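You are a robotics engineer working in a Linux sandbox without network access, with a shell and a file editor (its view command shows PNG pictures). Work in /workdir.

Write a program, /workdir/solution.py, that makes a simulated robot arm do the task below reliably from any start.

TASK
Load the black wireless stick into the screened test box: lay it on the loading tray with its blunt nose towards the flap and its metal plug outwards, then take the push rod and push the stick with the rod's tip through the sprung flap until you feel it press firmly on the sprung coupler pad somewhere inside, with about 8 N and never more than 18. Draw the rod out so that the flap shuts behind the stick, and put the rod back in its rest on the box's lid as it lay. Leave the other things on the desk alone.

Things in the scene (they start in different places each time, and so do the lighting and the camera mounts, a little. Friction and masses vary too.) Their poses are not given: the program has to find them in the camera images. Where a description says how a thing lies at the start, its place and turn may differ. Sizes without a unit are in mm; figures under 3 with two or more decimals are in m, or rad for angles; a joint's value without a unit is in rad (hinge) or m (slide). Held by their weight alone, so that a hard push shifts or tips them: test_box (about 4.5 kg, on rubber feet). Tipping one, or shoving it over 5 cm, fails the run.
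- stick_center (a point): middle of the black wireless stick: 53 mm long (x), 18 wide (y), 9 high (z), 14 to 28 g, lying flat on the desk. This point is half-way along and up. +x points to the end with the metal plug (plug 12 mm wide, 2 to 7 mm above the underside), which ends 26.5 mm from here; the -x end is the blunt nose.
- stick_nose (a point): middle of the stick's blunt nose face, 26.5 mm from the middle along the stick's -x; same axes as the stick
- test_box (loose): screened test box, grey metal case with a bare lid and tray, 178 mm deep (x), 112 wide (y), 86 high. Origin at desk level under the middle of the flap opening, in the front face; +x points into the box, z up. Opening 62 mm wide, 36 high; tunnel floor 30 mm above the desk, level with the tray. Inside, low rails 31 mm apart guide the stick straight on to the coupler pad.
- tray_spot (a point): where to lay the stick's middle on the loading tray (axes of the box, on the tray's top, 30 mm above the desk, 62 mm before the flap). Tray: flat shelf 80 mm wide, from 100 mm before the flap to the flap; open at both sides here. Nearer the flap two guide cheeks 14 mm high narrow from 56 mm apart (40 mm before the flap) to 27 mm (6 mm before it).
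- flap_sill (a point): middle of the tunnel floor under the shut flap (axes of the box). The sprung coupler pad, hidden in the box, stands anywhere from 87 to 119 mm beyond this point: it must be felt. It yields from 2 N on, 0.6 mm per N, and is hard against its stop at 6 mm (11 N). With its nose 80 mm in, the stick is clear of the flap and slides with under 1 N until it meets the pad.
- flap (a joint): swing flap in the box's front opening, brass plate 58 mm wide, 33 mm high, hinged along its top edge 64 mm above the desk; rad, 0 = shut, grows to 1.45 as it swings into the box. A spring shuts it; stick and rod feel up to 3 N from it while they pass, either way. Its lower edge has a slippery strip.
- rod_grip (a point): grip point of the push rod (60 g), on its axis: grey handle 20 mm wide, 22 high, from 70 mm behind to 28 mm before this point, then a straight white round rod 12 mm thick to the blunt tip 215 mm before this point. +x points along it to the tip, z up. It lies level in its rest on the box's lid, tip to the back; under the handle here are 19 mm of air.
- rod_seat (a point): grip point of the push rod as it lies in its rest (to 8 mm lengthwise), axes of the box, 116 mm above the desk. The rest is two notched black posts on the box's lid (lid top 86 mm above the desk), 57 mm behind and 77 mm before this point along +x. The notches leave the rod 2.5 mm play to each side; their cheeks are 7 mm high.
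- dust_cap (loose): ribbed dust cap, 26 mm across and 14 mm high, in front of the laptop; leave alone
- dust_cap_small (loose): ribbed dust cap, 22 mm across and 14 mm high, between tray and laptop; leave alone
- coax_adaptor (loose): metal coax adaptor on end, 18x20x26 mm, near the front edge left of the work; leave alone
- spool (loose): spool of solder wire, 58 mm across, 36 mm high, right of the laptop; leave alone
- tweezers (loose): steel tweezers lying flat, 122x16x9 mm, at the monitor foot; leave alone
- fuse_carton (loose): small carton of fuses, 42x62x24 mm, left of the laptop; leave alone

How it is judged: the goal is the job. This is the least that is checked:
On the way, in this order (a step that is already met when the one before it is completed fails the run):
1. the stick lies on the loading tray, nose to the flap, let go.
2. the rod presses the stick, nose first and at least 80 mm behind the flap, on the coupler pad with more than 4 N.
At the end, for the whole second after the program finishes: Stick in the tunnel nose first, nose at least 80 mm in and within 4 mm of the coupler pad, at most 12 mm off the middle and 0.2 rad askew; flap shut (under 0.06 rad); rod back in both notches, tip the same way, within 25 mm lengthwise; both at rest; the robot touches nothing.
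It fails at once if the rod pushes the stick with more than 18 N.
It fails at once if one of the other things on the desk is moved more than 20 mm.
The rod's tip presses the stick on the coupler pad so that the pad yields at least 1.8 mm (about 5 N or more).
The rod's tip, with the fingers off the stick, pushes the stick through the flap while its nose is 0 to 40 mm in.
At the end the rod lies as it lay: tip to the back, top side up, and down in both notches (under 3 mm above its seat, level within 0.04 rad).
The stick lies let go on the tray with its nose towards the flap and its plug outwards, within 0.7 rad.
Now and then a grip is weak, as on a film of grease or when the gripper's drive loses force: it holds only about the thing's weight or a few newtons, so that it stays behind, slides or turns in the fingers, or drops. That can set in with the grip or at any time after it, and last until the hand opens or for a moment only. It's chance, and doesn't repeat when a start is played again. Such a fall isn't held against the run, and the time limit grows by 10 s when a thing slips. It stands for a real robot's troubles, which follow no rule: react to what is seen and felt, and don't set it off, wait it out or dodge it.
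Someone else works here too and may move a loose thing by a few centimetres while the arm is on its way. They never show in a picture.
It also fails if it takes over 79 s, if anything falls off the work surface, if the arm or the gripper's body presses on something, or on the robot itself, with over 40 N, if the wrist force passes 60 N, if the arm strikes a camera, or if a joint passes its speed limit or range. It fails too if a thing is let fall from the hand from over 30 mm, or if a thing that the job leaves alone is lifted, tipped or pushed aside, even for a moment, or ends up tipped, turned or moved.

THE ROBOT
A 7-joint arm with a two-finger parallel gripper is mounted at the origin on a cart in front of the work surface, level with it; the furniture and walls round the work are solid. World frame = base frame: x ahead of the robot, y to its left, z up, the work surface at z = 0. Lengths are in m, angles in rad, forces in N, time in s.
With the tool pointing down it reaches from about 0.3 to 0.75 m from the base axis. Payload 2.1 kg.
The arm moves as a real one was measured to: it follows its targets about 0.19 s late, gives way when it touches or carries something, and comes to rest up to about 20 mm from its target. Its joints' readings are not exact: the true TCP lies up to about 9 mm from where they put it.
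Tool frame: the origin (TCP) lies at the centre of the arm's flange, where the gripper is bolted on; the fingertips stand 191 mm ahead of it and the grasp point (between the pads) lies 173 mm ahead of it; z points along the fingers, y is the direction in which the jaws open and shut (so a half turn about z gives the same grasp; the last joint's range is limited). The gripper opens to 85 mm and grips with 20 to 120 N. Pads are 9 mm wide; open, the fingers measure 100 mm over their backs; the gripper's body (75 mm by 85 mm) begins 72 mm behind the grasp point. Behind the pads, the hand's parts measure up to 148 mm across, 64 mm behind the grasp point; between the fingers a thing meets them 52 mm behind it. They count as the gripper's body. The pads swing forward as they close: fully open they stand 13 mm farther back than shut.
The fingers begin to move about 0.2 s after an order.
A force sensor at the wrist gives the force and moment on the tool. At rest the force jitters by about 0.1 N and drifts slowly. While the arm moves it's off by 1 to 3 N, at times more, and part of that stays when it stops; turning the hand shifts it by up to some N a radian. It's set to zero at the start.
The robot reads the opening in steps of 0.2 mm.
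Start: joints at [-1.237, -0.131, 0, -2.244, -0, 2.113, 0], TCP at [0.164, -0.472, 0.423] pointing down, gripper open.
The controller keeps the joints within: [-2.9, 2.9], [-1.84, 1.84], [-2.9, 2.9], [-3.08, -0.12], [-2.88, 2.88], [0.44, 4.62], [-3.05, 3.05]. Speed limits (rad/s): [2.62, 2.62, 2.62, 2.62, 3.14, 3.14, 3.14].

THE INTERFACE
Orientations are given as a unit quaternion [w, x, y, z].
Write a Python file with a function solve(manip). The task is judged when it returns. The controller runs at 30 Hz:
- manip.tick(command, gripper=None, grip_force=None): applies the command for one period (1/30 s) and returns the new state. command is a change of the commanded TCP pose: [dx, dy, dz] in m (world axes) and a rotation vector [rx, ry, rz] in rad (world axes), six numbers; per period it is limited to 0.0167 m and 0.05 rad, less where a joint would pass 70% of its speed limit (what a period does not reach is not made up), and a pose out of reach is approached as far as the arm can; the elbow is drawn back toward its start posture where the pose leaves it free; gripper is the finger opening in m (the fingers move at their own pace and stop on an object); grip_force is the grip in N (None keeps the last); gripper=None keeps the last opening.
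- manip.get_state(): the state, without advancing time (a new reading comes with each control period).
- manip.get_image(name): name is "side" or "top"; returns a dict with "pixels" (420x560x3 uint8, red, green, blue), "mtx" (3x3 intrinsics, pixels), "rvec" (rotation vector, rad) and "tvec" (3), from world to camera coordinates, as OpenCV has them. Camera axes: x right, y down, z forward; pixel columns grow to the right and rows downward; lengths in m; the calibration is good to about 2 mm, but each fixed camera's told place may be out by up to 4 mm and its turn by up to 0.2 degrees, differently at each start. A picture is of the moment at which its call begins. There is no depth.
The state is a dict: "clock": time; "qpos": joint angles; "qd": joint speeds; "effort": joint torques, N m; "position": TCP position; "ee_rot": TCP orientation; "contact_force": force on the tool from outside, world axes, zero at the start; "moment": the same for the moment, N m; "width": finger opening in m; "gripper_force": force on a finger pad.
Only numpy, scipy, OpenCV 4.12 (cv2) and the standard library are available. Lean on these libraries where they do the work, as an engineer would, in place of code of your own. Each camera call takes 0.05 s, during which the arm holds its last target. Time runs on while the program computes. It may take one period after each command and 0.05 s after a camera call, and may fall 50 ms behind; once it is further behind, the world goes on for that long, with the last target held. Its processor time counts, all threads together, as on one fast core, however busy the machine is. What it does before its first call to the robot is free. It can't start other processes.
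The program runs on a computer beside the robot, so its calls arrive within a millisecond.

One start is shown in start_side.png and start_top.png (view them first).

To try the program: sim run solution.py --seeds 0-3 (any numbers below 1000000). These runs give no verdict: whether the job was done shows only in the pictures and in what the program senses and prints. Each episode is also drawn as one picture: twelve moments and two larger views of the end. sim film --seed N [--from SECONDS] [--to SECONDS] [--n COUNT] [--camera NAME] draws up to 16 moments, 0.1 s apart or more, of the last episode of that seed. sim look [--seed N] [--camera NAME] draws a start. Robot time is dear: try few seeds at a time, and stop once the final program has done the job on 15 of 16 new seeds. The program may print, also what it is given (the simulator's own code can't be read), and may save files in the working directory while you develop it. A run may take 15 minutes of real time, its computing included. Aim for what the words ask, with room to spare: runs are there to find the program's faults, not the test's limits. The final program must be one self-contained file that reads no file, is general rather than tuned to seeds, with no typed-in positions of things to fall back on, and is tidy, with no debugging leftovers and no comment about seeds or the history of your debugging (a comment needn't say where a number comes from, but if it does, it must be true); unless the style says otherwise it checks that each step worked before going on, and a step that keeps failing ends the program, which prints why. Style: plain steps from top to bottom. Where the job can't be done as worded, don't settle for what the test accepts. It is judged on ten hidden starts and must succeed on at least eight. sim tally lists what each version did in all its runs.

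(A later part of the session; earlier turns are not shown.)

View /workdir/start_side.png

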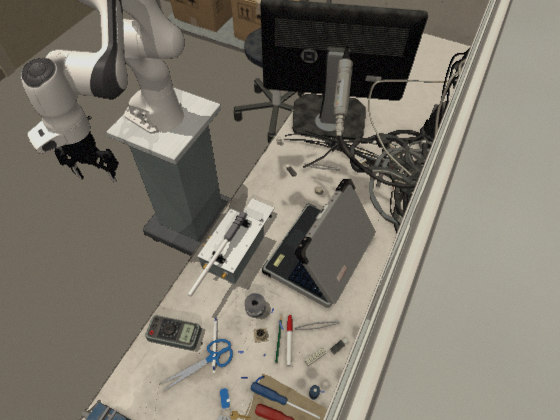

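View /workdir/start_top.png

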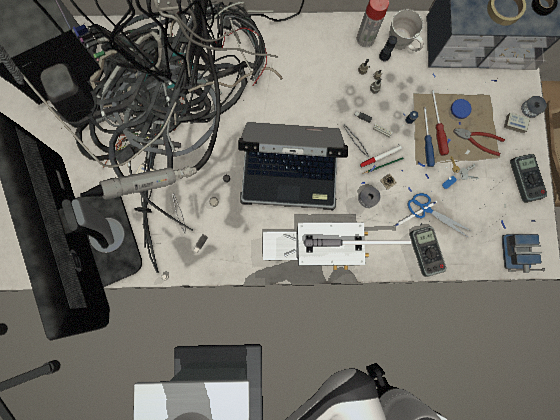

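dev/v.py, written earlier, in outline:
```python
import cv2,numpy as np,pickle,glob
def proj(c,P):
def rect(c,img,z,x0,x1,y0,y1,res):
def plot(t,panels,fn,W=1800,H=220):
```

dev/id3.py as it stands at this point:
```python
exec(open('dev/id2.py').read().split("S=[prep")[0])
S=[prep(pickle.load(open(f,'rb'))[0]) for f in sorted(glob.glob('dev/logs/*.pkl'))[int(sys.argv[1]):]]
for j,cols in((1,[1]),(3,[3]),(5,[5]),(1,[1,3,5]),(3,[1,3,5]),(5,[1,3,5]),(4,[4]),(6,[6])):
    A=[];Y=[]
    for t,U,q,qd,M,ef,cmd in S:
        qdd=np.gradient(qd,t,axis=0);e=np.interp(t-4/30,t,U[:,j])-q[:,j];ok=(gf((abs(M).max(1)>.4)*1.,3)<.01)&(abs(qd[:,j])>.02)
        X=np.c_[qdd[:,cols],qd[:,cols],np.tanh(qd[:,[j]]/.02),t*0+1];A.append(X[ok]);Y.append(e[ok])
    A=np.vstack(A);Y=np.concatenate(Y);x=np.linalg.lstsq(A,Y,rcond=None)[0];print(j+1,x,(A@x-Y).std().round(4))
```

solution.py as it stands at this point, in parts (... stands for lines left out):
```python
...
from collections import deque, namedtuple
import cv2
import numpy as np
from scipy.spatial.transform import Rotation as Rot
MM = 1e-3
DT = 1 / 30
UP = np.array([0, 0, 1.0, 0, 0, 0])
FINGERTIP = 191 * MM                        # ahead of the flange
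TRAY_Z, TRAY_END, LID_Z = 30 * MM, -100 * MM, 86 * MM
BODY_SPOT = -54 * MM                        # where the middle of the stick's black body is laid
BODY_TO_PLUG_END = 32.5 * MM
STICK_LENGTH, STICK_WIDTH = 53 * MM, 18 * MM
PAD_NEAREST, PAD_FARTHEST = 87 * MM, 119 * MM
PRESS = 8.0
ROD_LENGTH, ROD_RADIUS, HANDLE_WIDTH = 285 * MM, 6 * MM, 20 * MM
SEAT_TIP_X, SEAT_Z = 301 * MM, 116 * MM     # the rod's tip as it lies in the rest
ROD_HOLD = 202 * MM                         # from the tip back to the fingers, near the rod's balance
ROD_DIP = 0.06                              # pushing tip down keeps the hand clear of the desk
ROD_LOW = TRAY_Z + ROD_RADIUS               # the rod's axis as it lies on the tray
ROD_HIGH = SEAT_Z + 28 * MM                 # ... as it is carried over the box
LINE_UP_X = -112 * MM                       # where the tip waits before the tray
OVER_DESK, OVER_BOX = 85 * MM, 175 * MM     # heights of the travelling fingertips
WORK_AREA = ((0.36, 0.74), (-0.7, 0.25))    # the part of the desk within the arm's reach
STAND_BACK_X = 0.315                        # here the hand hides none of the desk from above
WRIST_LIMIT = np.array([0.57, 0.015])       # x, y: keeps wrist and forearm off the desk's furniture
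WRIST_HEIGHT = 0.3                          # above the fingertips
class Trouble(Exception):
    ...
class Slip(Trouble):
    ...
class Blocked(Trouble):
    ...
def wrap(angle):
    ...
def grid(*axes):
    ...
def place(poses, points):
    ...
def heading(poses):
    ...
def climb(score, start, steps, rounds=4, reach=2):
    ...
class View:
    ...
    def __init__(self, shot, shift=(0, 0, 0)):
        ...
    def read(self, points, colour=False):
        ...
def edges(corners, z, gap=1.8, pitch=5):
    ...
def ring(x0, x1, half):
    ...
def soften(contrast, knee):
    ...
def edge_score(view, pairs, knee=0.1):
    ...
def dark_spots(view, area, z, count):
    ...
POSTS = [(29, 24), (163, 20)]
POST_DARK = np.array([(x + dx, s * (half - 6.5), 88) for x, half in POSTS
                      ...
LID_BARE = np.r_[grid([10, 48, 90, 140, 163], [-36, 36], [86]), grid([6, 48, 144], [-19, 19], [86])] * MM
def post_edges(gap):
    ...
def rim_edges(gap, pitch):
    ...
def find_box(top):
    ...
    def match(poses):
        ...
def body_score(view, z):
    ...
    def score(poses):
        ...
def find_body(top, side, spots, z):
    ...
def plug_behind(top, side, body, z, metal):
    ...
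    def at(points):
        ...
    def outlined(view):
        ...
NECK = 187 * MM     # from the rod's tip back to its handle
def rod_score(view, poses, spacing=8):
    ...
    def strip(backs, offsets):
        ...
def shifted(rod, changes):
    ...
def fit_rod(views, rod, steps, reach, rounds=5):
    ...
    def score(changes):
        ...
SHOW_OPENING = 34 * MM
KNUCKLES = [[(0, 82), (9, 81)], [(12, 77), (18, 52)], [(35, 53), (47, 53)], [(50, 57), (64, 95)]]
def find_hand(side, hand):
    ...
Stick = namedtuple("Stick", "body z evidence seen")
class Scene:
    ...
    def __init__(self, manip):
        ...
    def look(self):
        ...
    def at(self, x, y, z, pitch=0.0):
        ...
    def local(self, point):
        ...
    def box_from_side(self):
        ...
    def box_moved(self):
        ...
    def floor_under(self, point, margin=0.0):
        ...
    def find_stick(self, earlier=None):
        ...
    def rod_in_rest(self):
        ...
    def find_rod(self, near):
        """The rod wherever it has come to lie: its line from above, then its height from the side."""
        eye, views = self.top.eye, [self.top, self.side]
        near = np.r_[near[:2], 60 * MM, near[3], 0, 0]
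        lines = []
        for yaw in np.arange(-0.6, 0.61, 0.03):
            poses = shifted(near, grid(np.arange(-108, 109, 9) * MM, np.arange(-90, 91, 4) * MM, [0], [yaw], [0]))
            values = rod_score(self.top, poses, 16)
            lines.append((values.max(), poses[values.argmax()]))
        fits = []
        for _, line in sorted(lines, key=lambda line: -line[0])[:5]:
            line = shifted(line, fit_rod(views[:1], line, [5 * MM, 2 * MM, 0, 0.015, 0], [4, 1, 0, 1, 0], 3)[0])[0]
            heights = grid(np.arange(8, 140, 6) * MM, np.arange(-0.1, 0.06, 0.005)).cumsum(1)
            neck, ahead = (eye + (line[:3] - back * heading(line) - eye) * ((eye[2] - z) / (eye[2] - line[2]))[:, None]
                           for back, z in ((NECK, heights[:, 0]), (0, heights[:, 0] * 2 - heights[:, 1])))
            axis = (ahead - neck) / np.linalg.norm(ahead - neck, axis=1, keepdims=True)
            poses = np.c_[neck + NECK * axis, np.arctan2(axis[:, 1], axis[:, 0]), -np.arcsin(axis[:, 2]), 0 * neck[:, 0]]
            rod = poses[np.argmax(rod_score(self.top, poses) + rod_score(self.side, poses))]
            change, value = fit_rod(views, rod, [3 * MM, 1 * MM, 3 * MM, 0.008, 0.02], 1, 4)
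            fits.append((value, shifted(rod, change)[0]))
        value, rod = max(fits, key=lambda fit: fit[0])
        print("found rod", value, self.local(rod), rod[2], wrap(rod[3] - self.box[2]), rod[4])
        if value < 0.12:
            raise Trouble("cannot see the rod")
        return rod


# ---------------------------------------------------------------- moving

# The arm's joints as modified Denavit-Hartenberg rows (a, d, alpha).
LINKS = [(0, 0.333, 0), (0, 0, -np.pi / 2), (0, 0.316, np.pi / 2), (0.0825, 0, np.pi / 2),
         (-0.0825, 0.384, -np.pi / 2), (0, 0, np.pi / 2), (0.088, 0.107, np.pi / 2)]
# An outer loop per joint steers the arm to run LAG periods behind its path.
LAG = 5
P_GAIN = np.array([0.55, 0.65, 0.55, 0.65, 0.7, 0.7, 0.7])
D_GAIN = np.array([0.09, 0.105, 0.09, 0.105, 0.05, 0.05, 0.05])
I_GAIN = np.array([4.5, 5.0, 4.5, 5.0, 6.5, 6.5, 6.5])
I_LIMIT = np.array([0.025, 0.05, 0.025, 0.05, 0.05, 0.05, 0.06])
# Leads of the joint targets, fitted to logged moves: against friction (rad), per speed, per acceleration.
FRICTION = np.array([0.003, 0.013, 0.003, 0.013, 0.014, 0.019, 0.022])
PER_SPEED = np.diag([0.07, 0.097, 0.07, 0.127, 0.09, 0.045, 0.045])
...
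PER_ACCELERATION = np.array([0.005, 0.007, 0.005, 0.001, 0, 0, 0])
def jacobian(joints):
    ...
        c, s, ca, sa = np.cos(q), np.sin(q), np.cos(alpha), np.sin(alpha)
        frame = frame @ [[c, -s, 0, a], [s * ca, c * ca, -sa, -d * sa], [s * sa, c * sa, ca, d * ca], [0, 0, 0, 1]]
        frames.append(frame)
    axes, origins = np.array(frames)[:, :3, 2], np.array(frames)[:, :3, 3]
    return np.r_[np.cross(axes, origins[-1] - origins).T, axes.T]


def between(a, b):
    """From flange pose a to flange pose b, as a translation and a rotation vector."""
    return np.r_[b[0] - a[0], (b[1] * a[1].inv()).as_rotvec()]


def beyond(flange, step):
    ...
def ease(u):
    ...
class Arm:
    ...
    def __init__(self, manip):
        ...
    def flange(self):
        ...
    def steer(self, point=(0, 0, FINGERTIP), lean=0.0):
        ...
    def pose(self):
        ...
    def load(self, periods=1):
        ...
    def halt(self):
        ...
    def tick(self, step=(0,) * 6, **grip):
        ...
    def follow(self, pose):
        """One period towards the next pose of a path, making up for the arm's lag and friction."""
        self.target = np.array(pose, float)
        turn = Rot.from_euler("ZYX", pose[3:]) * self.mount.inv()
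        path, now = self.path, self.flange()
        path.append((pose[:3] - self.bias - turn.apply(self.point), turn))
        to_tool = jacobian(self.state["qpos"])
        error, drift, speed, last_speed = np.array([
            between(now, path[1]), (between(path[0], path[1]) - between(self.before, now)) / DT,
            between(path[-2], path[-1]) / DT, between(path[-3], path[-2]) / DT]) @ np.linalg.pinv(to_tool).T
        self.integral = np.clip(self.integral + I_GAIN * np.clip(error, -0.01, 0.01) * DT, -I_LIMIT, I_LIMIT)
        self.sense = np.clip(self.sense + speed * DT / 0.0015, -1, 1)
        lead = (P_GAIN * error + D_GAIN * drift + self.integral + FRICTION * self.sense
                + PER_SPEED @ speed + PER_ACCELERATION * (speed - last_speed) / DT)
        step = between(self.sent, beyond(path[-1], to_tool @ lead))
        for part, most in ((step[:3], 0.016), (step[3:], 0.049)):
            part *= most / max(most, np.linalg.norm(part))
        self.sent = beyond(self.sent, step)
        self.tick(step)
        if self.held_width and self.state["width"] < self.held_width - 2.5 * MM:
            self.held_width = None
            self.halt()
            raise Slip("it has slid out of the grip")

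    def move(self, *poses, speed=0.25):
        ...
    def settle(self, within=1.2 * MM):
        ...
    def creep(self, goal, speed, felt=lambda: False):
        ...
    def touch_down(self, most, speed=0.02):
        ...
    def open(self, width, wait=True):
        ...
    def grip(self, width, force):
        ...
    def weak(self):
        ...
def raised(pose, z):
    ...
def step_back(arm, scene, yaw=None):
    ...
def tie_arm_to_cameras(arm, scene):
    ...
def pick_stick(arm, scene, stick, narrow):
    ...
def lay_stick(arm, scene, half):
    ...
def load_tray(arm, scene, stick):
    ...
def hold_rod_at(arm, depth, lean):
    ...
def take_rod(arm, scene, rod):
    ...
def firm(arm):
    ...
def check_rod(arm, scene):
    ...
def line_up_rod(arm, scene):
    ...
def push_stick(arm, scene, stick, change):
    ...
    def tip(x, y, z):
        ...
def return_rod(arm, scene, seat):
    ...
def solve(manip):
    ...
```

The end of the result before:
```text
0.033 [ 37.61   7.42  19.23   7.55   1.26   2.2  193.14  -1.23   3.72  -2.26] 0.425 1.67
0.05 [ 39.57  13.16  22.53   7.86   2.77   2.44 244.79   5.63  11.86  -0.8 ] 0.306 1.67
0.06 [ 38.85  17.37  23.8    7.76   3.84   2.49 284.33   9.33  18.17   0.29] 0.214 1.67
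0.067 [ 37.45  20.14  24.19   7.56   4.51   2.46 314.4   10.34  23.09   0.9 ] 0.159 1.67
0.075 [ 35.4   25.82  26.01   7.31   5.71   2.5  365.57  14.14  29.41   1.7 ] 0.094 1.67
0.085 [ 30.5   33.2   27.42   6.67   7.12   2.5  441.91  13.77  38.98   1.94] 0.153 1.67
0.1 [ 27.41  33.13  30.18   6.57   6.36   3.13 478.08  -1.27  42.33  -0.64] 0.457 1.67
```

```bash
cd /workdir; cat > dev/id5.py <<'E'
exec(open('dev/id2.py').read().split("S=[prep")[0])
S=pickle.load(open('dev/S.pkl','rb'))
def frames(q):
    T=np.eye(4);o=[]
    for (a,d,al),t in zip(DH,q):
        ca,sa,c,s=np.cos(al),np.sin(al),np.cos(t),np.sin(t)
        T=T@np.array([[c,-s,0,a],[s*ca,c*ca,-sa,-d*sa],[s*sa,c*sa,ca,d*ca],[0,0,0,1]]);o.append(T)
    return np.array(o)
def pj(F,k,p):
    J=np.zeros((3,7));J[:,:k+1]=np.cross(F[:k+1,:3,2],p-F[:k+1,:3,3]).T;return J
A=[];Y=[];ID=[]
for n,(t,U,q,qd,M,ef,cmd) in enumerate(S):
    qdd=np.gradient(qd,t,axis=0);ok=gf((abs(M).max(1)>.5)*1.+(np.r_[0,np.diff(t)]>.04),2)<.01
    if len(t)>950 and n>6: ok&=t<31
    for i in np.where(ok)[0]:
        F=frames(q[i]);G=[]
        for k in range(1,7):
            for off in np.r_[np.zeros((1,3)),np.eye(3)*.1]: G.append(9.81*pj(F,k,F[k,:3,3]+F[k,:3,:3]@off)[2])
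        I=[(lambda J:J.T@J@qdd[i])(pj(F,k,F[k,:3,3])) for k in(3,4,6)]
        X=np.c_[np.array(I).T,np.diag(qdd[i]),np.diag(np.sign(qd[i])),np.diag(qd[i]),np.array(G).T];m=abs(qd[i])>.012
        A.append(X[m]);Y.append(ef[i][m]);ID.append(np.c_[np.where(m)[0],np.full(m.sum(),n),qd[i][m]])
A=np.vstack(A);Y=np.concatenate(Y);ID=np.vstack(ID);x=np.linalg.lstsq(A,Y,rcond=1e-6)[0]
print('mass',x[:3],'\narm',x[3:10],'\nfric',x[10:17],'\nvisc',x[17:24]);r=Y-A@x
for j in range(7):
    m=ID[:,0]==j;s=np.sign(ID[:,2]);v=abs(ID[:,2])
    print(j+1,r[m].std().round(3),'by speed',np.array([(r*s)[m&(v>a)&(v<b)].mean() for a,b in((0,.03),(.03,.1),(.1,.3),(.3,3))]).round(2),'by run',np.array([(r*s)[m&(ID[:,1]==n)].mean() for n in range(len(S))]).round(2))
E
python3 dev/id5.py
```

```text
mass [9.3407 3.5509 1.7732] 
arm [ 0.0905 -0.2564  0.0797  0.0872  0.0577  0.0414  0.0348] 
fric [1.0244 1.1689 0.3968 0.9293 0.8025 0.6893 0.549 ] 
visc [-2.1177 -0.0994  1.6096 -0.0356 -0.0487  0.1941 -0.0628]
1 0.975 by speed [-0.18  0.12 -0.06 -0.03] by run [-0.08 -0.1  -0.17 -0.21 -0.27  0.    0.54 -0.34  0.07]
2 0.292 by speed [-0.08  0.03  0.03 -0.02] by run [-0.01 -0.04 -0.04  0.06 -0.05  0.03  0.04 -0.07 -0.03]
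3 1.032 by speed [ 0.21 -0.11  0.01  0.15] by run [ 0.05  0.04  0.09  0.1   0.1   0.13 -0.47  0.02  0.14]
4 0.261 by speed [-0.07 -0.04  0.06  0.  ] by run [-0.01  0.01  0.01  0.03  0.01 -0.04 -0.03 -0.02 -0.02]
5 0.096 by speed [-0.01  0.01 -0.   -0.  ] by run [-0.   -0.   -0.04 -0.01  0.    0.    0.01  0.01  0.01]
6 0.152 by speed [-0.08  0.02  0.02 -0.01] by run [-0.01  0.02  0.   -0.02 -0.    0.01  0.01  0.01  0.01]
7 0.026 by speed [-0.01 -0.01  0.    0.  ] by run [ 0.01  0.01 -0.   -0.    0.01  0.01 -0.   -0.   -0.01]
```

```bash
cd /workdir; sed -i 's/and n>6/and n>5/; s/I=\[(lambda J:J.T@J@qdd\[i\])(pj(F,k,F\[k,:3,3\])) for k in(3,4,6)\]/I=[(lambda J:J.T@J@qdd[i])(pj(F,k,F[k,:3,3])) for k in(3,4,6)]/' dev/id5.py; python3 dev/id5.py; sed -i 's/np.diag(qd\[i\]),np.array(G)/0*np.diag(qd[i]),np.array(G)/' dev/id5.py; python3 dev/id5.py
```

```text
mass [6.2666 3.5662 1.7719] 
arm [0.2105 0.0703 0.1677 0.0856 0.0556 0.0413 0.0344] 
fric [0.8841 1.1628 0.5274 0.9304 0.7921 0.6871 0.5487] 
visc [-1.7056 -0.09    1.2525 -0.0345  0.0392  0.1962 -0.0636]
1 0.219 by speed [-0.05  0.03 -0.   -0.03] by run [-0.01 -0.02 -0.08 -0.12 -0.18  0.09  0.14 -0.26  0.17]
2 0.283 by speed [-0.08  0.03  0.03 -0.03] by run [ 0.   -0.04 -0.04  0.07 -0.04  0.03 -0.   -0.05 -0.03]
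3 0.258 by speed [ 0.09 -0.02 -0.07  0.13] by run [-0.06 -0.06 -0.01 -0.01 -0.02  0.02  0.06 -0.09  0.04]
4 0.26 by speed [-0.07 -0.04  0.06  0.  ] by run [-0.01  0.01  0.    0.03  0.01 -0.04 -0.02 -0.02 -0.02]
5 0.099 by speed [-0.01  0.   -0.    0.  ] by run [ 0.    0.   -0.03 -0.    0.01  0.01 -0.    0.01  0.01]
6 0.152 by speed [-0.08  0.03  0.02 -0.01] by run [-0.01  0.02  0.   -0.02 -0.    0.02  0.    0.    0.01]
7 0.024 by speed [-0.01 -0.01  0.    0.  ] by run [ 0.01  0.01 -0.   -0.    0.01  0.01 -0.01 -0.   -0.  ]
mass [7.8449 3.5559 1.7933] 
arm [ 0.1855 -0.0995  0.1487  0.0823  0.0532  0.0411  0.0348] 
fric [0.6898 1.1423 0.6311 0.9226 0.7939 0.7209 0.5226] 
visc [ 0.  0. -0. -0.  0. -0. -0.]
1 0.234 by speed [ 0.11  0.12 -0.1  -0.44] by run [-0.07 -0.07 -0.11 -0.09 -0.19  0.09  0.16 -0.28  0.21]
2 0.282 by speed [-0.06  0.04  0.03 -0.05] by run [ 0.01 -0.03 -0.04  0.06 -0.05  0.03 -0.   -0.05 -0.03]
3 0.225 by speed [ 0.01 -0.05  0.03  0.42] by run [-0.05 -0.06 -0.01 -0.02 -0.03  0.01  0.06 -0.07  0.04]
4 0.26 by speed [-0.07 -0.04  0.06 -0.01] by run [-0.01  0.02  0.01  0.03  0.01 -0.05 -0.02 -0.02 -0.02]
5 0.104 by speed [-0.01  0.    0.    0.04] by run [ 0.   -0.   -0.03 -0.    0.01  0.   -0.    0.01  0.02]
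6 0.155 by speed [-0.11  0.    0.02  0.04] by run [-0.01  0.02  0.01 -0.02 -0.    0.01 -0.    0.    0.01]
7 0.036 by speed [ 0.02  0.02  0.02 -0.02] by run [ 0.01  0.01 -0.   -0.01  0.01  0.03 -0.02  0.   -0.  ]
```

```bash
cd /workdir; python3 - <<'E'
s=open('solution.py').read()
def cut(a,b,new):
    global s
    i=s.index(a);j=s.index(b,i) if b else len(s)
    s=s[:i]+new+s[j:]
cut("# An outer loop per joint","def between",'''# How the arm follows its target, as fitted to logged moves: it is drawn by springs and dampers at
# the joints and at the flange, against its inertia and the joints' friction.
JOINT_SPRING, FLANGE_SPRING = np.diag([40, 30, 50, 25, 35, 25, 10]), np.diag([400, 400, 400, 15, 15, 15])
JOINT_DAMPER, FLANGE_DAMPER = np.diag([4, 6, 5, 5, 3, 2, 1]), np.diag([37, 37, 37, 2, 2, 2])
ROTORS = np.diag([0.2, 0.05, 0.16, 0.085, 0.055, 0.04, 0.035])
MASSES = {3: 6.5, 4: 3.55, 6: 1.8}      # kg, at the elbow, the wrist and the flange
FRICTION = np.array([0.7, 1.15, 0.6, 0.93, 0.8, 0.7, 0.53])
# The outer loop, which steers the arm to run LAG periods behind its path.
LAG = 4
P_GAIN, D_GAIN, AHEAD, BOOST, FLIP, CAP = 0.5, 0.07, 0.01, 1.0, 0.001, 0.01
I_GAIN = np.array([300, 400, 300, 300, 200, 200, 120])
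I_LIMIT = np.array([2.0, 3.0, 2.0, 3.0, 1.5, 1.5, 1.0])


def arm_model(joints):
    """The flange's Jacobian and the arm's inertia."""
    frame, frames = np.eye(4), []
    for (a, d, alpha), q in zip(LINKS, joints):
        c, s, ca, sa = np.cos(q), np.sin(q), np.cos(alpha), np.sin(alpha)
        frame = frame @ [[c, -s, 0, a], [s * ca, c * ca, -sa, -d * sa], [s * sa, c * sa, ca, d * ca], [0, 0, 0, 1]]
        frames.append(frame)
    axes, origins = np.array(frames)[:, :3, 2], np.array(frames)[:, :3, 3]
    levers = {k: np.cross(axes, origins[k] - origins).T * (np.arange(7) <= k) for k in MASSES}
    return np.r_[levers[6], axes.T], ROTORS + sum(mass * levers[k].T @ levers[k] for k, mass in MASSES.items())


''')
cut("        to_tool = jacobian(","        for part, most",'''        jacobian, inertia = arm_model(self.state["qpos"])
        to_joints = np.linalg.pinv(jacobian)
        error, drift, speed, last_speed = np.array([
            between(now, path[1]), (between(path[0], path[1]) - between(self.before, now)) / DT,
            between(path[-2], path[-1]) / DT, between(path[-3], path[-2]) / DT]) @ to_joints.T
        speed, acceleration = (speed + last_speed) / 2, (speed - last_speed) / DT
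        elbow_drift = self.state["qd"] - to_joints @ jacobian @ self.state["qd"]
        push = I_GAIN * np.clip(error, -CAP, CAP) * DT
        self.integral = np.clip(self.integral + push, -I_LIMIT, I_LIMIT)
        self.sense = np.clip(self.sense + (speed + elbow_drift) * DT / FLIP + BOOST * push / FRICTION, -1, 1)
        torque = (inertia @ acceleration + (JOINT_DAMPER + jacobian.T @ FLANGE_DAMPER @ jacobian) @ speed
                  + FRICTION * self.sense + self.integral)
        lead = np.linalg.solve(JOINT_SPRING + jacobian.T @ FLANGE_SPRING @ jacobian, torque)
        lead += P_GAIN * error + D_GAIN * drift + AHEAD * speed
        step = between(self.sent, beyond(path[-2], jacobian @ lead))
''')
open('solution.py','w').write(s)
E
cat > dev/fake.py <<'E'
import sys;sys.path.insert(0,'.');sys.path.insert(0,'dev')
import numpy as np, solution as S
from v import fk
from scipy.spatial.transform import Rotation as Rot
q0=np.array([-1.237,-0.131,0,-2.244,0,2.113,0])
F0=np.array([0.7,1.15,0.6,0.93,0.8,0.7,0.53])
class Fake:
    def __init__(s,fs=1,delay=.078,ms=1,g=(0,-.3,0,.4,0,-.15,0)):
        s.q=q0.copy();s.v=np.zeros(7);s.U=[q0.copy()]*8;T=fk(q0)[0];s.p=T[:3,3];s.R=Rot.from_matrix(T[:3,:3]);s.f=F0*fs;s.d=delay;s.ms=ms;s.g=np.array(g);s.t=0;s.rng=np.random.default_rng(0);s.fr=np.zeros(7)
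    def get_state(s):
        q=s.q+s.rng.normal(0,4e-5,7);T=fk(q)[0]
        return dict(clock=s.t,qpos=q,qd=s.v+s.rng.normal(0,7e-4,7),position=T[:3,3],ee_rot=Rot.from_matrix(T[:3,:3]).as_quat(scalar_first=True),contact_force=np.zeros(3),moment=np.zeros(3),width=.03,gripper_force=0)
    def tick(s,c,**k):
        s.p=s.p+c[:3];s.R=Rot.from_rotvec(c[3:])*s.R;u=s.U[-1]
        for it in range(2):
            T,J=fk(u);Ji=J.T@np.linalg.inv(J@J.T)
            u=u+Ji@np.r_[s.p-T[:3,3],(s.R*Rot.from_matrix(T[:3,:3]).inv()).as_rotvec()]
            if it==0:
                n=(np.eye(7)-Ji@J)[2];u=u-.013*u[2]*n/max(n[2],.2)
        s.U=s.U[1:]+[u];J,M=S.arm_model(s.q);M=M*s.ms;K=S.JOINT_SPRING+J.T@S.FLANGE_SPRING@J;D=S.JOINT_DAMPER+J.T@S.FLANGE_DAMPER@J
        N=6;h=1/30/N;A=np.linalg.inv(M+h*D*.5);Ah=(A*h).tolist();f=s.f.tolist();fr=s.fr.tolist()
        for i in range(N):
            x=6+(i+.5)/N-s.d*30;j=int(x);ut=s.U[j]+(x-j)*(s.U[j+1]-s.U[j])
            v=(s.v+h*A@(K@(ut-s.q-h/2*s.v)-D@s.v+s.g+np.array(fr))).tolist()
            for it in range(3):
                for j in range(7):
                    a=Ah[j];n=max(-f[j],min(f[j],fr[j]-v[j]/a[j]));d=n-fr[j]
                    if abs(d)>1e-5:fr[j]=n;v=[v[m]+a[m]*d for m in range(7)]
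            v=np.array(v);s.q=s.q+h*(v+s.v)/2;s.v=v
        s.fr=np.array(fr);s.t+=1/30;return s.get_state()
if __name__=='__main__':
    import pickle,glob
    from v import plot
    L=pickle.load(open(sorted(glob.glob('dev/logs/*.pkl'))[-1],'rb'))[0];m=Fake();o=[];t=[]
    for l in L:
        while m.t<l['clock']-.1-1/30-.02:m.tick(np.zeros(6))
        st=m.tick(l['cmd']);t.append(l['clock']);o.append(np.r_[(st['position']-l['position'])*1e3,st['qpos'][2],l['qpos'][2]])
    o=np.array(o);print(np.median(abs(o[:,:3]),0));plot(np.array(t),[('dp',o[:,:3].clip(-8,8)),('q3',o[:,3:])],'dev/m.png',H=400)
E
python3 dev/fake.py
```

View /workdir/dev/m.png

```text
[1.18127626 0.41202365 6.87960189]
```

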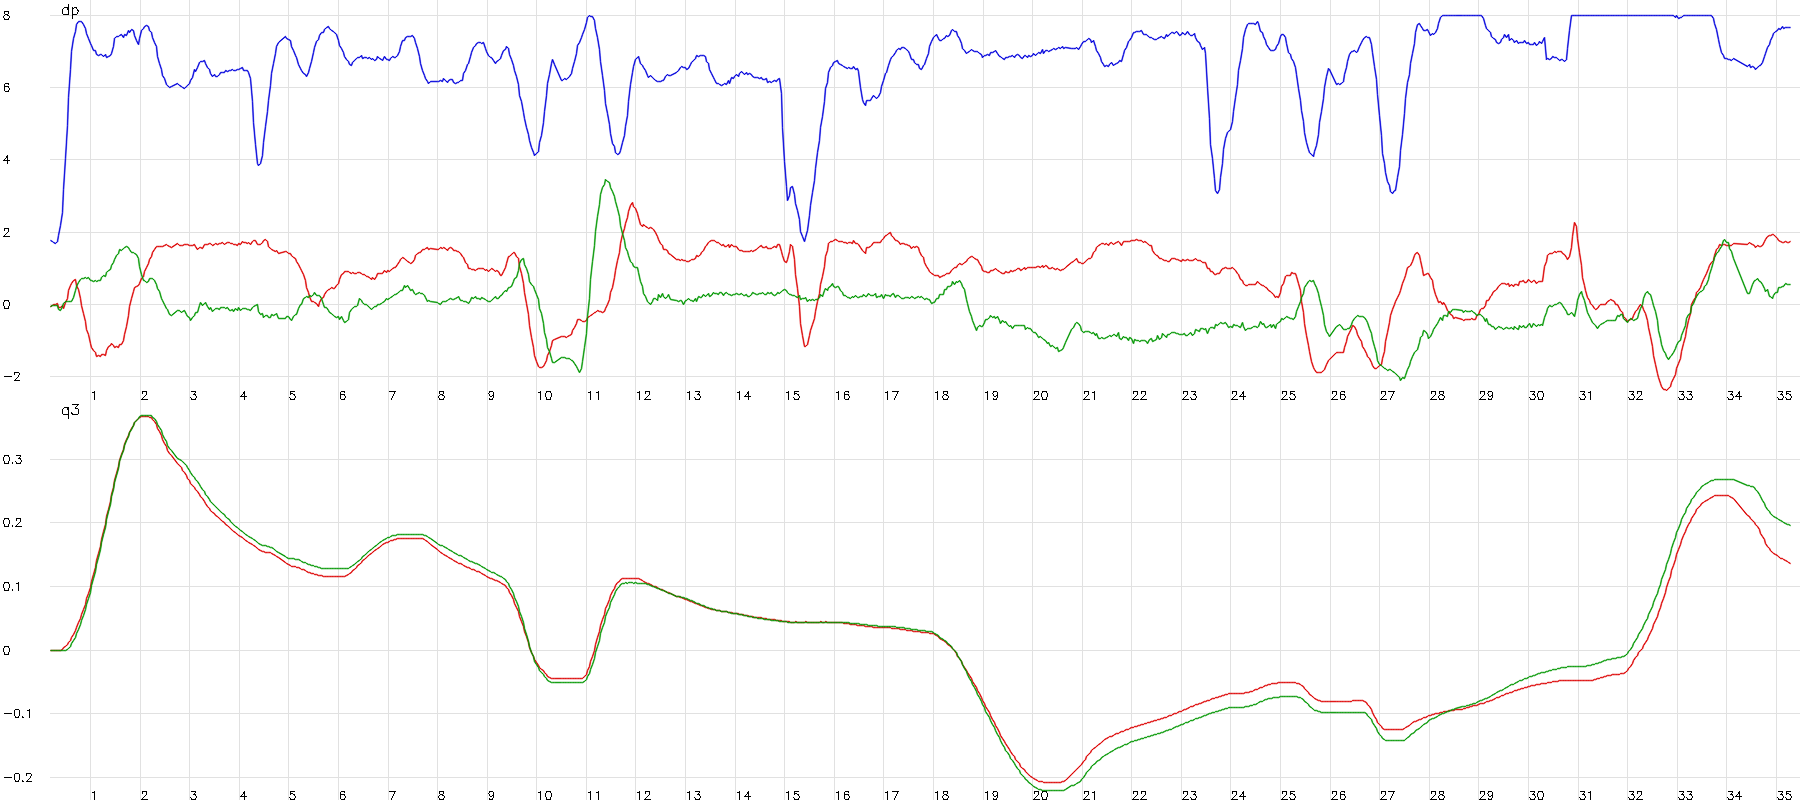

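```bash
cd /workdir; sed -i 's/g=(0,-.3,0,.4,0,-.15,0)/g=(0,.6,0,-.3,0,-.05,0)/' dev/fake.py; python3 dev/fake.py; cat > dev/tune.py <<'E'
import os;os.environ['OMP_NUM_THREADS']='1';os.environ['OPENBLAS_NUM_THREADS']='1'
import sys;sys.path.insert(0,'dev')
from fake import *
from solution import MM,UP
from multiprocessing import Pool
names='P D AHEAD BOOST FLIP CAP I13 I24 I56 I7 fs'.split()
x0=np.array([.5,.07,.01,1,.001,.01,300,350,200,120,1])
def trial(a,full=False):
    x,var=a
    S.P_GAIN,S.D_GAIN,S.AHEAD,S.BOOST,S.FLIP,S.CAP=x[:6];S.I_GAIN=x[[6,7,6,7,8,8,9]];S.FRICTION=F0*x[10]
    m=Fake(**[dict(fs=1.12,delay=.078),dict(fs=.85,delay=.09,ms=1.1)][var]);arm=S.Arm(m);E=[];W=[0.];fol=arm.follow;T=[]
    def f(p):
        fol(p);T.append(p);E.append(np.r_[arm.pose()[:3]-T[max(-len(T),-S.LAG)][:3],W[0]])
    arm.follow=f
    def P(x,y,z,yaw,pitch=0):return np.array([x,y,z,yaw,pitch,0])
    def hold(n,w):
        W[0]=w
        for _ in range(n):arm.follow(arm.target)
    def mv(*p):W[0]=.1;arm.move(*p);hold(8,.3);hold(4,1)
    def cr(p,v,w=1):W[0]=w;arm.creep(p,v)
    y=-.03*var;X=.48+.04*var
    mv(P(X,-.25,.175,-1),P(X,-.25,.065,-1));cr(P(X,-.25,.044,-1),.05,.5);cr(P(X,-.25,.03,-1),.02);mv(arm.target+.004*UP)
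    mv(P(X,-.25,.085,-1),P(X+.03,y,.085,.5-3*var),P(X+.03,y,.045,.5-3*var));cr(arm.target-.03*UP,.05,.5);hold(8,1);cr(arm.target-.015*UP,.02);mv(arm.target+.0025*UP)
    S.hold_rod_at(arm,.016,.1);T.clear();h=-1.57
    mv(arm.target+.15*UP,P(X,-.6,.175,h),P(X,-.6,.156,h));cr(P(X,-.6,.116,h),.045);hold(8,1);cr(arm.target+.012*UP,.03)
    mv(P(X,-.6,.144,h),P(X,-.24,.144,h),P(X,-.19,.048,h,.06));mv(P(X,-.21,.045,h,.06));cr(P(X,-.21,.036,h,.06),.012,1.5);mv(arm.target+.0015*UP)
    cr(arm.target-[0,.115,0,0,0,0],.035,1.5);cr(arm.target-[0,.015,0,0,0,0],.012,1.5);cr(arm.target+[0,.06,0,0,0,0],.06,.5)
    mv(P(X,-.19,.048,h,.06),P(X,-.24,.144,h),P(X,-.6,.144,h));cr(P(X,-.6,.127,h),.04);hold(10,1.5);cr(P(X,-.6,.116,h),.012,2)
    E=np.array(E);e=np.linalg.norm(E[:,:3],axis=1)*1e3*E[:,3]
    if full:return E
    return (e**3).mean()**(1/3)
def safe(a):
    try:return trial(a)
    except S.Trouble:return 20
if __name__=='__main__':
    rng=np.random.default_rng(0);mu=np.log(x0);sd=np.array([.4,.3,.7,.8,.8,.5,.4,.4,.4,.4,.1])
    with Pool(4) as p:
        print(p.map(safe,[(x0,0),(x0,1)]))
        for it in range(12):
            Z=mu+sd*rng.normal(size=(28,len(mu)));c=np.array(p.map(safe,[(np.exp(z),v) for z in Z for v in(0,1)])).reshape(-1,2).mean(1)
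            b=Z[np.argsort(c)[:7]];sd=.6*sd+.4*np.sqrt(((b-mu)**2).mean(0));mu=b.mean(0);print(np.sort(c)[[0,3,14]].round(2),dict(zip(names,np.exp(mu).round(4).tolist())),flush=True)
    from v import plot
    E=[trial((np.exp(mu),v),True) for v in(0,1)];n=min(map(len,E));plot(np.arange(n)/30,[('e',np.c_[(e[:n,:3]*1e3).clip(-6,6),e[:n,3]]) for e in E],'dev/m.png',H=400)
E
time python3 dev/tune.py
```

View /workdir/dev/m.png

```text
[0.5556727  0.32016788 3.33072094]
[np.float64(1.14975789942503), np.float64(2.9039732483572087)]
[1.44 1.73 2.15] {'P': 0.4996, 'D': 0.0819, 'AHEAD': 0.0115, 'BOOST': 0.8321, 'FLIP': 0.0007, 'CAP': 0.0079, 'I13': 308.2297, 'I24': 275.2655, 'I56': 185.6981, 'I7': 106.9391, 'fs': 0.945}
[1.23 1.42 1.85] {'P': 0.6729, 'D': 0.0874, 'AHEAD': 0.0121, 'BOOST': 1.1564, 'FLIP': 0.0009, 'CAP': 0.0067, 'I13': 365.6404, 'I24': 236.9297, 'I56': 182.8624, 'I7': 97.0171, 'fs': 0.9225}
[1.15 1.4  1.69] {'P': 0.7694, 'D': 0.0839, 'AHEAD': 0.0091, 'BOOST': 1.7119, 'FLIP': 0.0009, 'CAP': 0.0057, 'I13': 416.4818, 'I24': 262.7788, 'I56': 162.9431, 'I7': 125.2788, 'fs': 0.9154}
[1.14 1.2  1.56] {'P': 0.6856, 'D': 0.0804, 'AHEAD': 0.0065, 'BOOST': 2.3056, 'FLIP': 0.0007, 'CAP': 0.004, 'I13': 475.1723, 'I24': 195.7261, 'I56': 175.6818, 'I7': 145.8506, 'fs': 0.8883}
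[1.09 1.18 1.33] {'P': 0.7252, 'D': 0.0747, 'AHEAD': 0.0046, 'BOOST': 3.5997, 'FLIP': 0.0009, 'CAP': 0.0037, 'I13': 401.392, 'I24': 173.2526, 'I56': 171.1449, 'I7': 152.7257, 'fs': 0.8734}
[1.03 1.12 1.25] {'P': 0.7187, 'D': 0.0718, 'AHEAD': 0.0035, 'BOOST': 6.7455, 'FLIP': 0.0008, 'CAP': 0.0062, 'I13': 455.4494, 'I24': 140.0021, 'I56': 125.6934, 'I7': 97.8622, 'fs': 0.8461}
[1.02 1.06 1.2 ] {'P': 0.7225, 'D': 0.0654, 'AHEAD': 0.0043, 'BOOST': 7.8462, 'FLIP': 0.0007, 'CAP': 0.0063, 'I13': 448.4963, 'I24': 155.8361, 'I56': 105.275, 'I7': 106.2205, 'fs': 0.8247}
[0.99 1.03 1.1 ] {'P': 0.6958, 'D': 0.0712, 'AHEAD': 0.0096, 'BOOST': 8.7652, 'FLIP': 0.0006, 'CAP': 0.0041, 'I13': 505.5534, 'I24': 160.8728, 'I56': 82.1637, 'I7': 129.7761, 'fs': 0.8229}
[0.99 1.03 1.07] {'P': 0.6787, 'D': 0.0701, 'AHEAD': 0.0118, 'BOOST': 9.4122, 'FLIP': 0.0005, 'CAP': 0.0035, 'I13': 447.5803, 'I24': 182.9777, 'I56': 95.2206, 'I7': 126.7328, 'fs': 0.8251}
[0.92 0.96 1.07] {'P': 0.6565, 'D': 0.0721, 'AHEAD': 0.0115, 'BOOST': 13.5965, 'FLIP': 0.0004, 'CAP': 0.0038, 'I13': 390.7379, 'I24': 176.3323, 'I56': 88.2489, 'I7': 150.3814, 'fs': 0.8485}
[0.88 0.95 1.  ] {'P': 0.7276, 'D': 0.0697, 'AHEAD': 0.0127, 'BOOST': 17.3052, 'FLIP': 0.0003, 'CAP': 0.0047, 'I13': 452.5698, 'I24': 155.635, 'I56': 128.2364, 'I7': 128.3296, 'fs': 0.8295}
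[0.88 0.91 0.96] {'P': 0.697, 'D': 0.073, 'AHEAD': 0.0119, 'BOOST': 21.4557, 'FLIP': 0.0003, 'CAP': 0.0051, 'I13': 490.2982, 'I24': 133.1399, 'I56': 118.5922, 'I7': 161.0902, 'fs': 0.8232}

real	5m31.388s
user	19m31.265s
sys	0m0.275s
```

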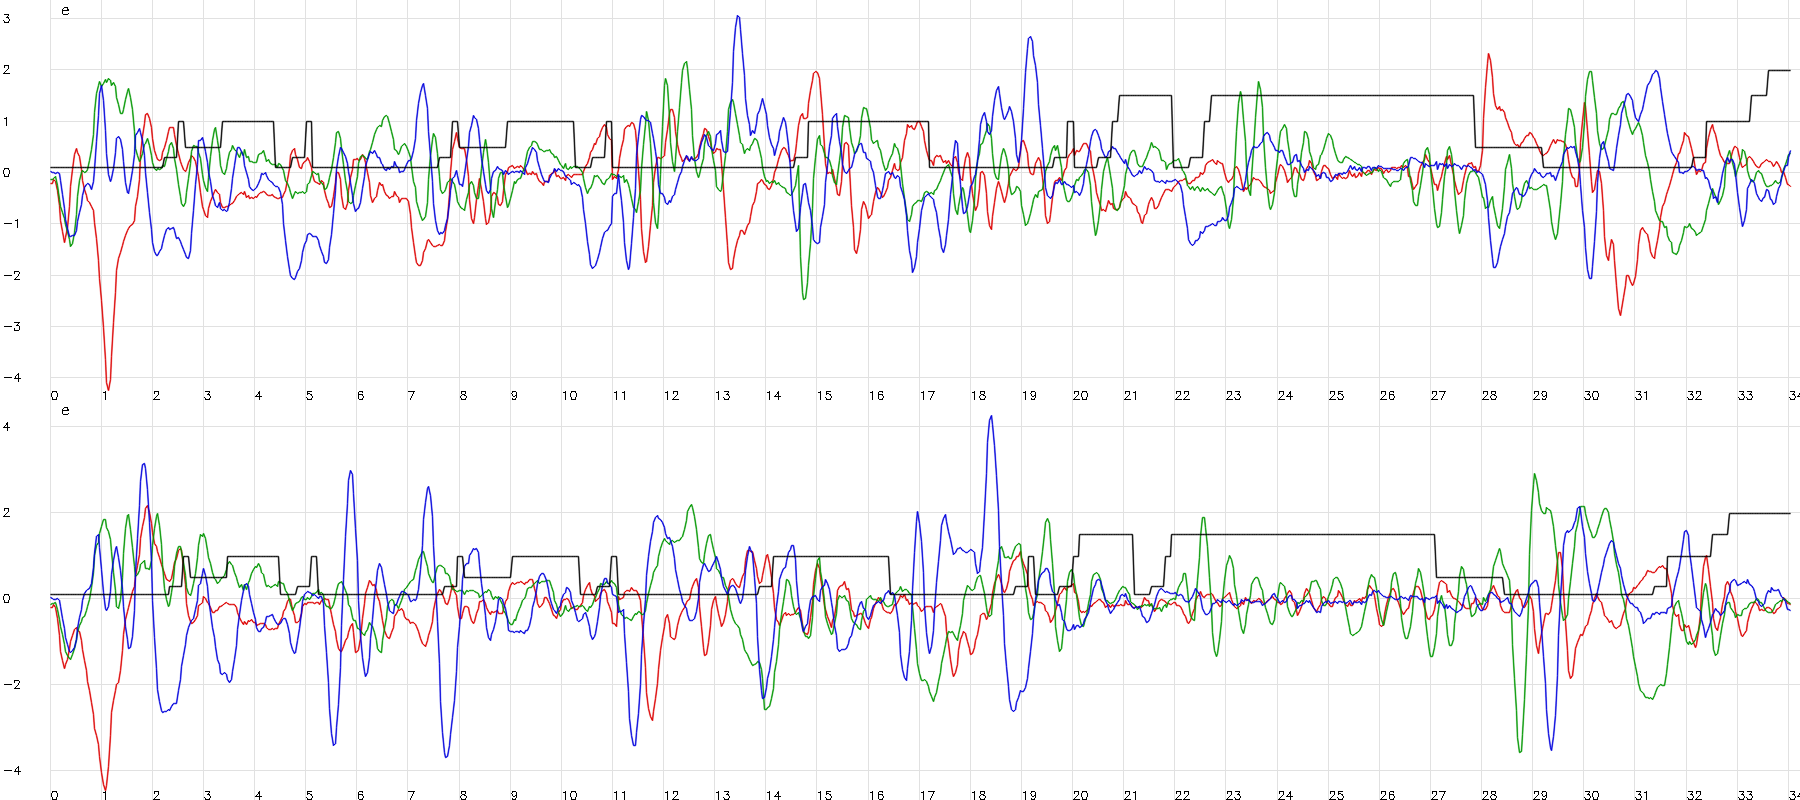

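```bash
cd /workdir; python3 - <<'E'
s=open('solution.py').read()
i=s.index("FRICTION = np");j=s.index("I_LIMIT =")
s=s[:i]+'''FRICTION = 0.85 * np.array([0.7, 1.15, 0.6, 0.93, 0.8, 0.7, 0.53])    # N m; a little is left uncancelled
# The outer loop, which steers the arm to run LAG periods behind its path.
LAG = 4
P_GAIN, D_GAIN = 0.62, 0.07
I_GAIN = np.array([350, 150, 350, 150, 110, 110, 140])
UNSTICK = np.array([2000, 2200, 2000, 2200, 2000, 2000, 3000])
'''+s[j:]
s=s.replace('''        push = I_GAIN * np.clip(error, -CAP, CAP) * DT
        self.integral = np.clip(self.integral + push, -I_LIMIT, I_LIMIT)
        self.sense = np.clip(self.sense + (speed + elbow_drift) * DT / FLIP + BOOST * push / FRICTION, -1, 1)
''','''        small_error = np.clip(error, -0.005, 0.005)
        self.integral = np.clip(self.integral + I_GAIN * small_error * DT, -I_LIMIT, I_LIMIT)
        self.sense = np.clip(self.sense + (2500 * (speed + elbow_drift) + UNSTICK * small_error) * DT, -1, 1)
''').replace("AHEAD * speed","0.011 * speed")
open('solution.py','w').write(s)
E
cat > dev/t5.py <<'E'
src=open('dev/tune.py').read().split("if __name__")[0]
src='\n'.join(l for l in src.split('\n') if 'S.P_GAIN,' not in l);exec(src)
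for u13,i13 in((2000,350),(6000,350),(800,250),(8000,450)):
    S.UNSTICK[[0,2]]=u13;S.I_GAIN[[0,2]]=i13;print(u13,i13,trial((0,0)),trial((0,1)))
E
python3 dev/t5.py
cat > dev/held.py <<'E'
import sys,os,glob,pickle;sys.path.insert(0,'.');sys.path.insert(0,'dev')
import solution as S
from solution import *
S.print=lambda *a:None
np.set_printoptions(precision=4,suppress=True,linewidth=200)
class M:
    def __init__(s,I):s.I=I;s.k=0
    def get_image(s,n):s.k+=1;return s.I[s.k-1]
def pose_of(s):
    R=Rot.from_quat(s['ee_rot'],scalar_first=True);return np.r_[s['position']+R.apply(s['point'])+s['bias'],(R*Rot.from_quat(s['mount'])).as_euler('ZYX')]
def crop(v,rod,sc=.0005):
    a=heading(rod);n=np.cross(a,rod[:3]-.14*a-v.eye);n/=np.linalg.norm(n);x,y=np.meshgrid(np.arange(-.30,.04,sc),np.arange(-.035,.035,sc))
    m=np.ascontiguousarray((np.exp(v.read(rod[:3]+x[...,None]*a+y[...,None]*n,True))-15).clip(0,255).astype(np.uint8)[...,::-1]);c=m.shape[0]//2
    for b in(0,.06,.12,.187,.285):
        X=int((.3-b)/sc)
        for k in(-1,1):cv2.line(m,(X,c+k*int(.006/sc)),(X,c+k*int(.016/sc)),(0,0,255))
    return m
if __name__=='__main__':
  o=[]
  for f in sys.argv[1:]:
    L,I=pickle.load(open(f'dev/logs/{f}.pkl','rb'));m=M(I);sc=Scene(m)
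    while m.k<len(I):
        sc.look();s=I[m.k-1]['s']
        if s['point'][0]>.1 and s['width']<.025:
            rod=pose_of(s);c,v=fit_rod([sc.top,sc.side],rod,[2.5*MM,2*MM,0,0,.015],[2,3,0,0,2],4);print(f,s['clock'],c,v)
            o.append(np.hstack([crop(w,shifted(rod,c)[0]) for w in(sc.top,sc.side)]))
  cv2.imwrite('dev/m.png',np.vstack(o))
E
python3 dev/held.py 219640624
python3 - <<'E'
import pickle,numpy as np
from scipy.spatial.transform import Rotation as Rot
for f,a,b in(('219338071',(28.3,28.9),(30.1,30.8)),('219640624',(29.5,30.15),(31.3,31.9))):
    L=pickle.load(open(f'dev/logs/{f}.pkl','rb'))[0];o=[]
    for w in(a,b):
        l=[x for x in L if w[0]<x['clock']<w[1]];R=Rot.from_quat([x['ee_rot'] for x in l],scalar_first=True)
        o.append(np.r_[np.mean([x['moment'][0] for x in l]),R.apply([0,0,.175]).mean(0)[1]])
    print(o, 'COM ahead of fingers', (o[1][0]-o[0][0]-1.9*(o[1][1]-o[0][1])/-.175*1)/.59+o[1][1])
E
```

View /workdir/dev/m.png

```text
2000 350 0.8803209182222436 0.9371596470440876
6000 350 0.8702287190718961 0.9277588462896156
800 250 0.8907201233122269 0.9327628893821973
8000 450 0.8620796755635465 0.9192356740281343
219640624 34.1167 [ 0.0009 -0.0037  0.      0.     -0.0431] 0.20626147
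[array([ 0.07294728, -0.01037562]), array([ 0.08933263, -0.01106714])] COM ahead of fingers 0.0039792414770789455
[array([-0.26309574,  0.0312015 ]), array([-0.28665729,  0.03050891])] COM ahead of fingers -0.02217109868068154
```

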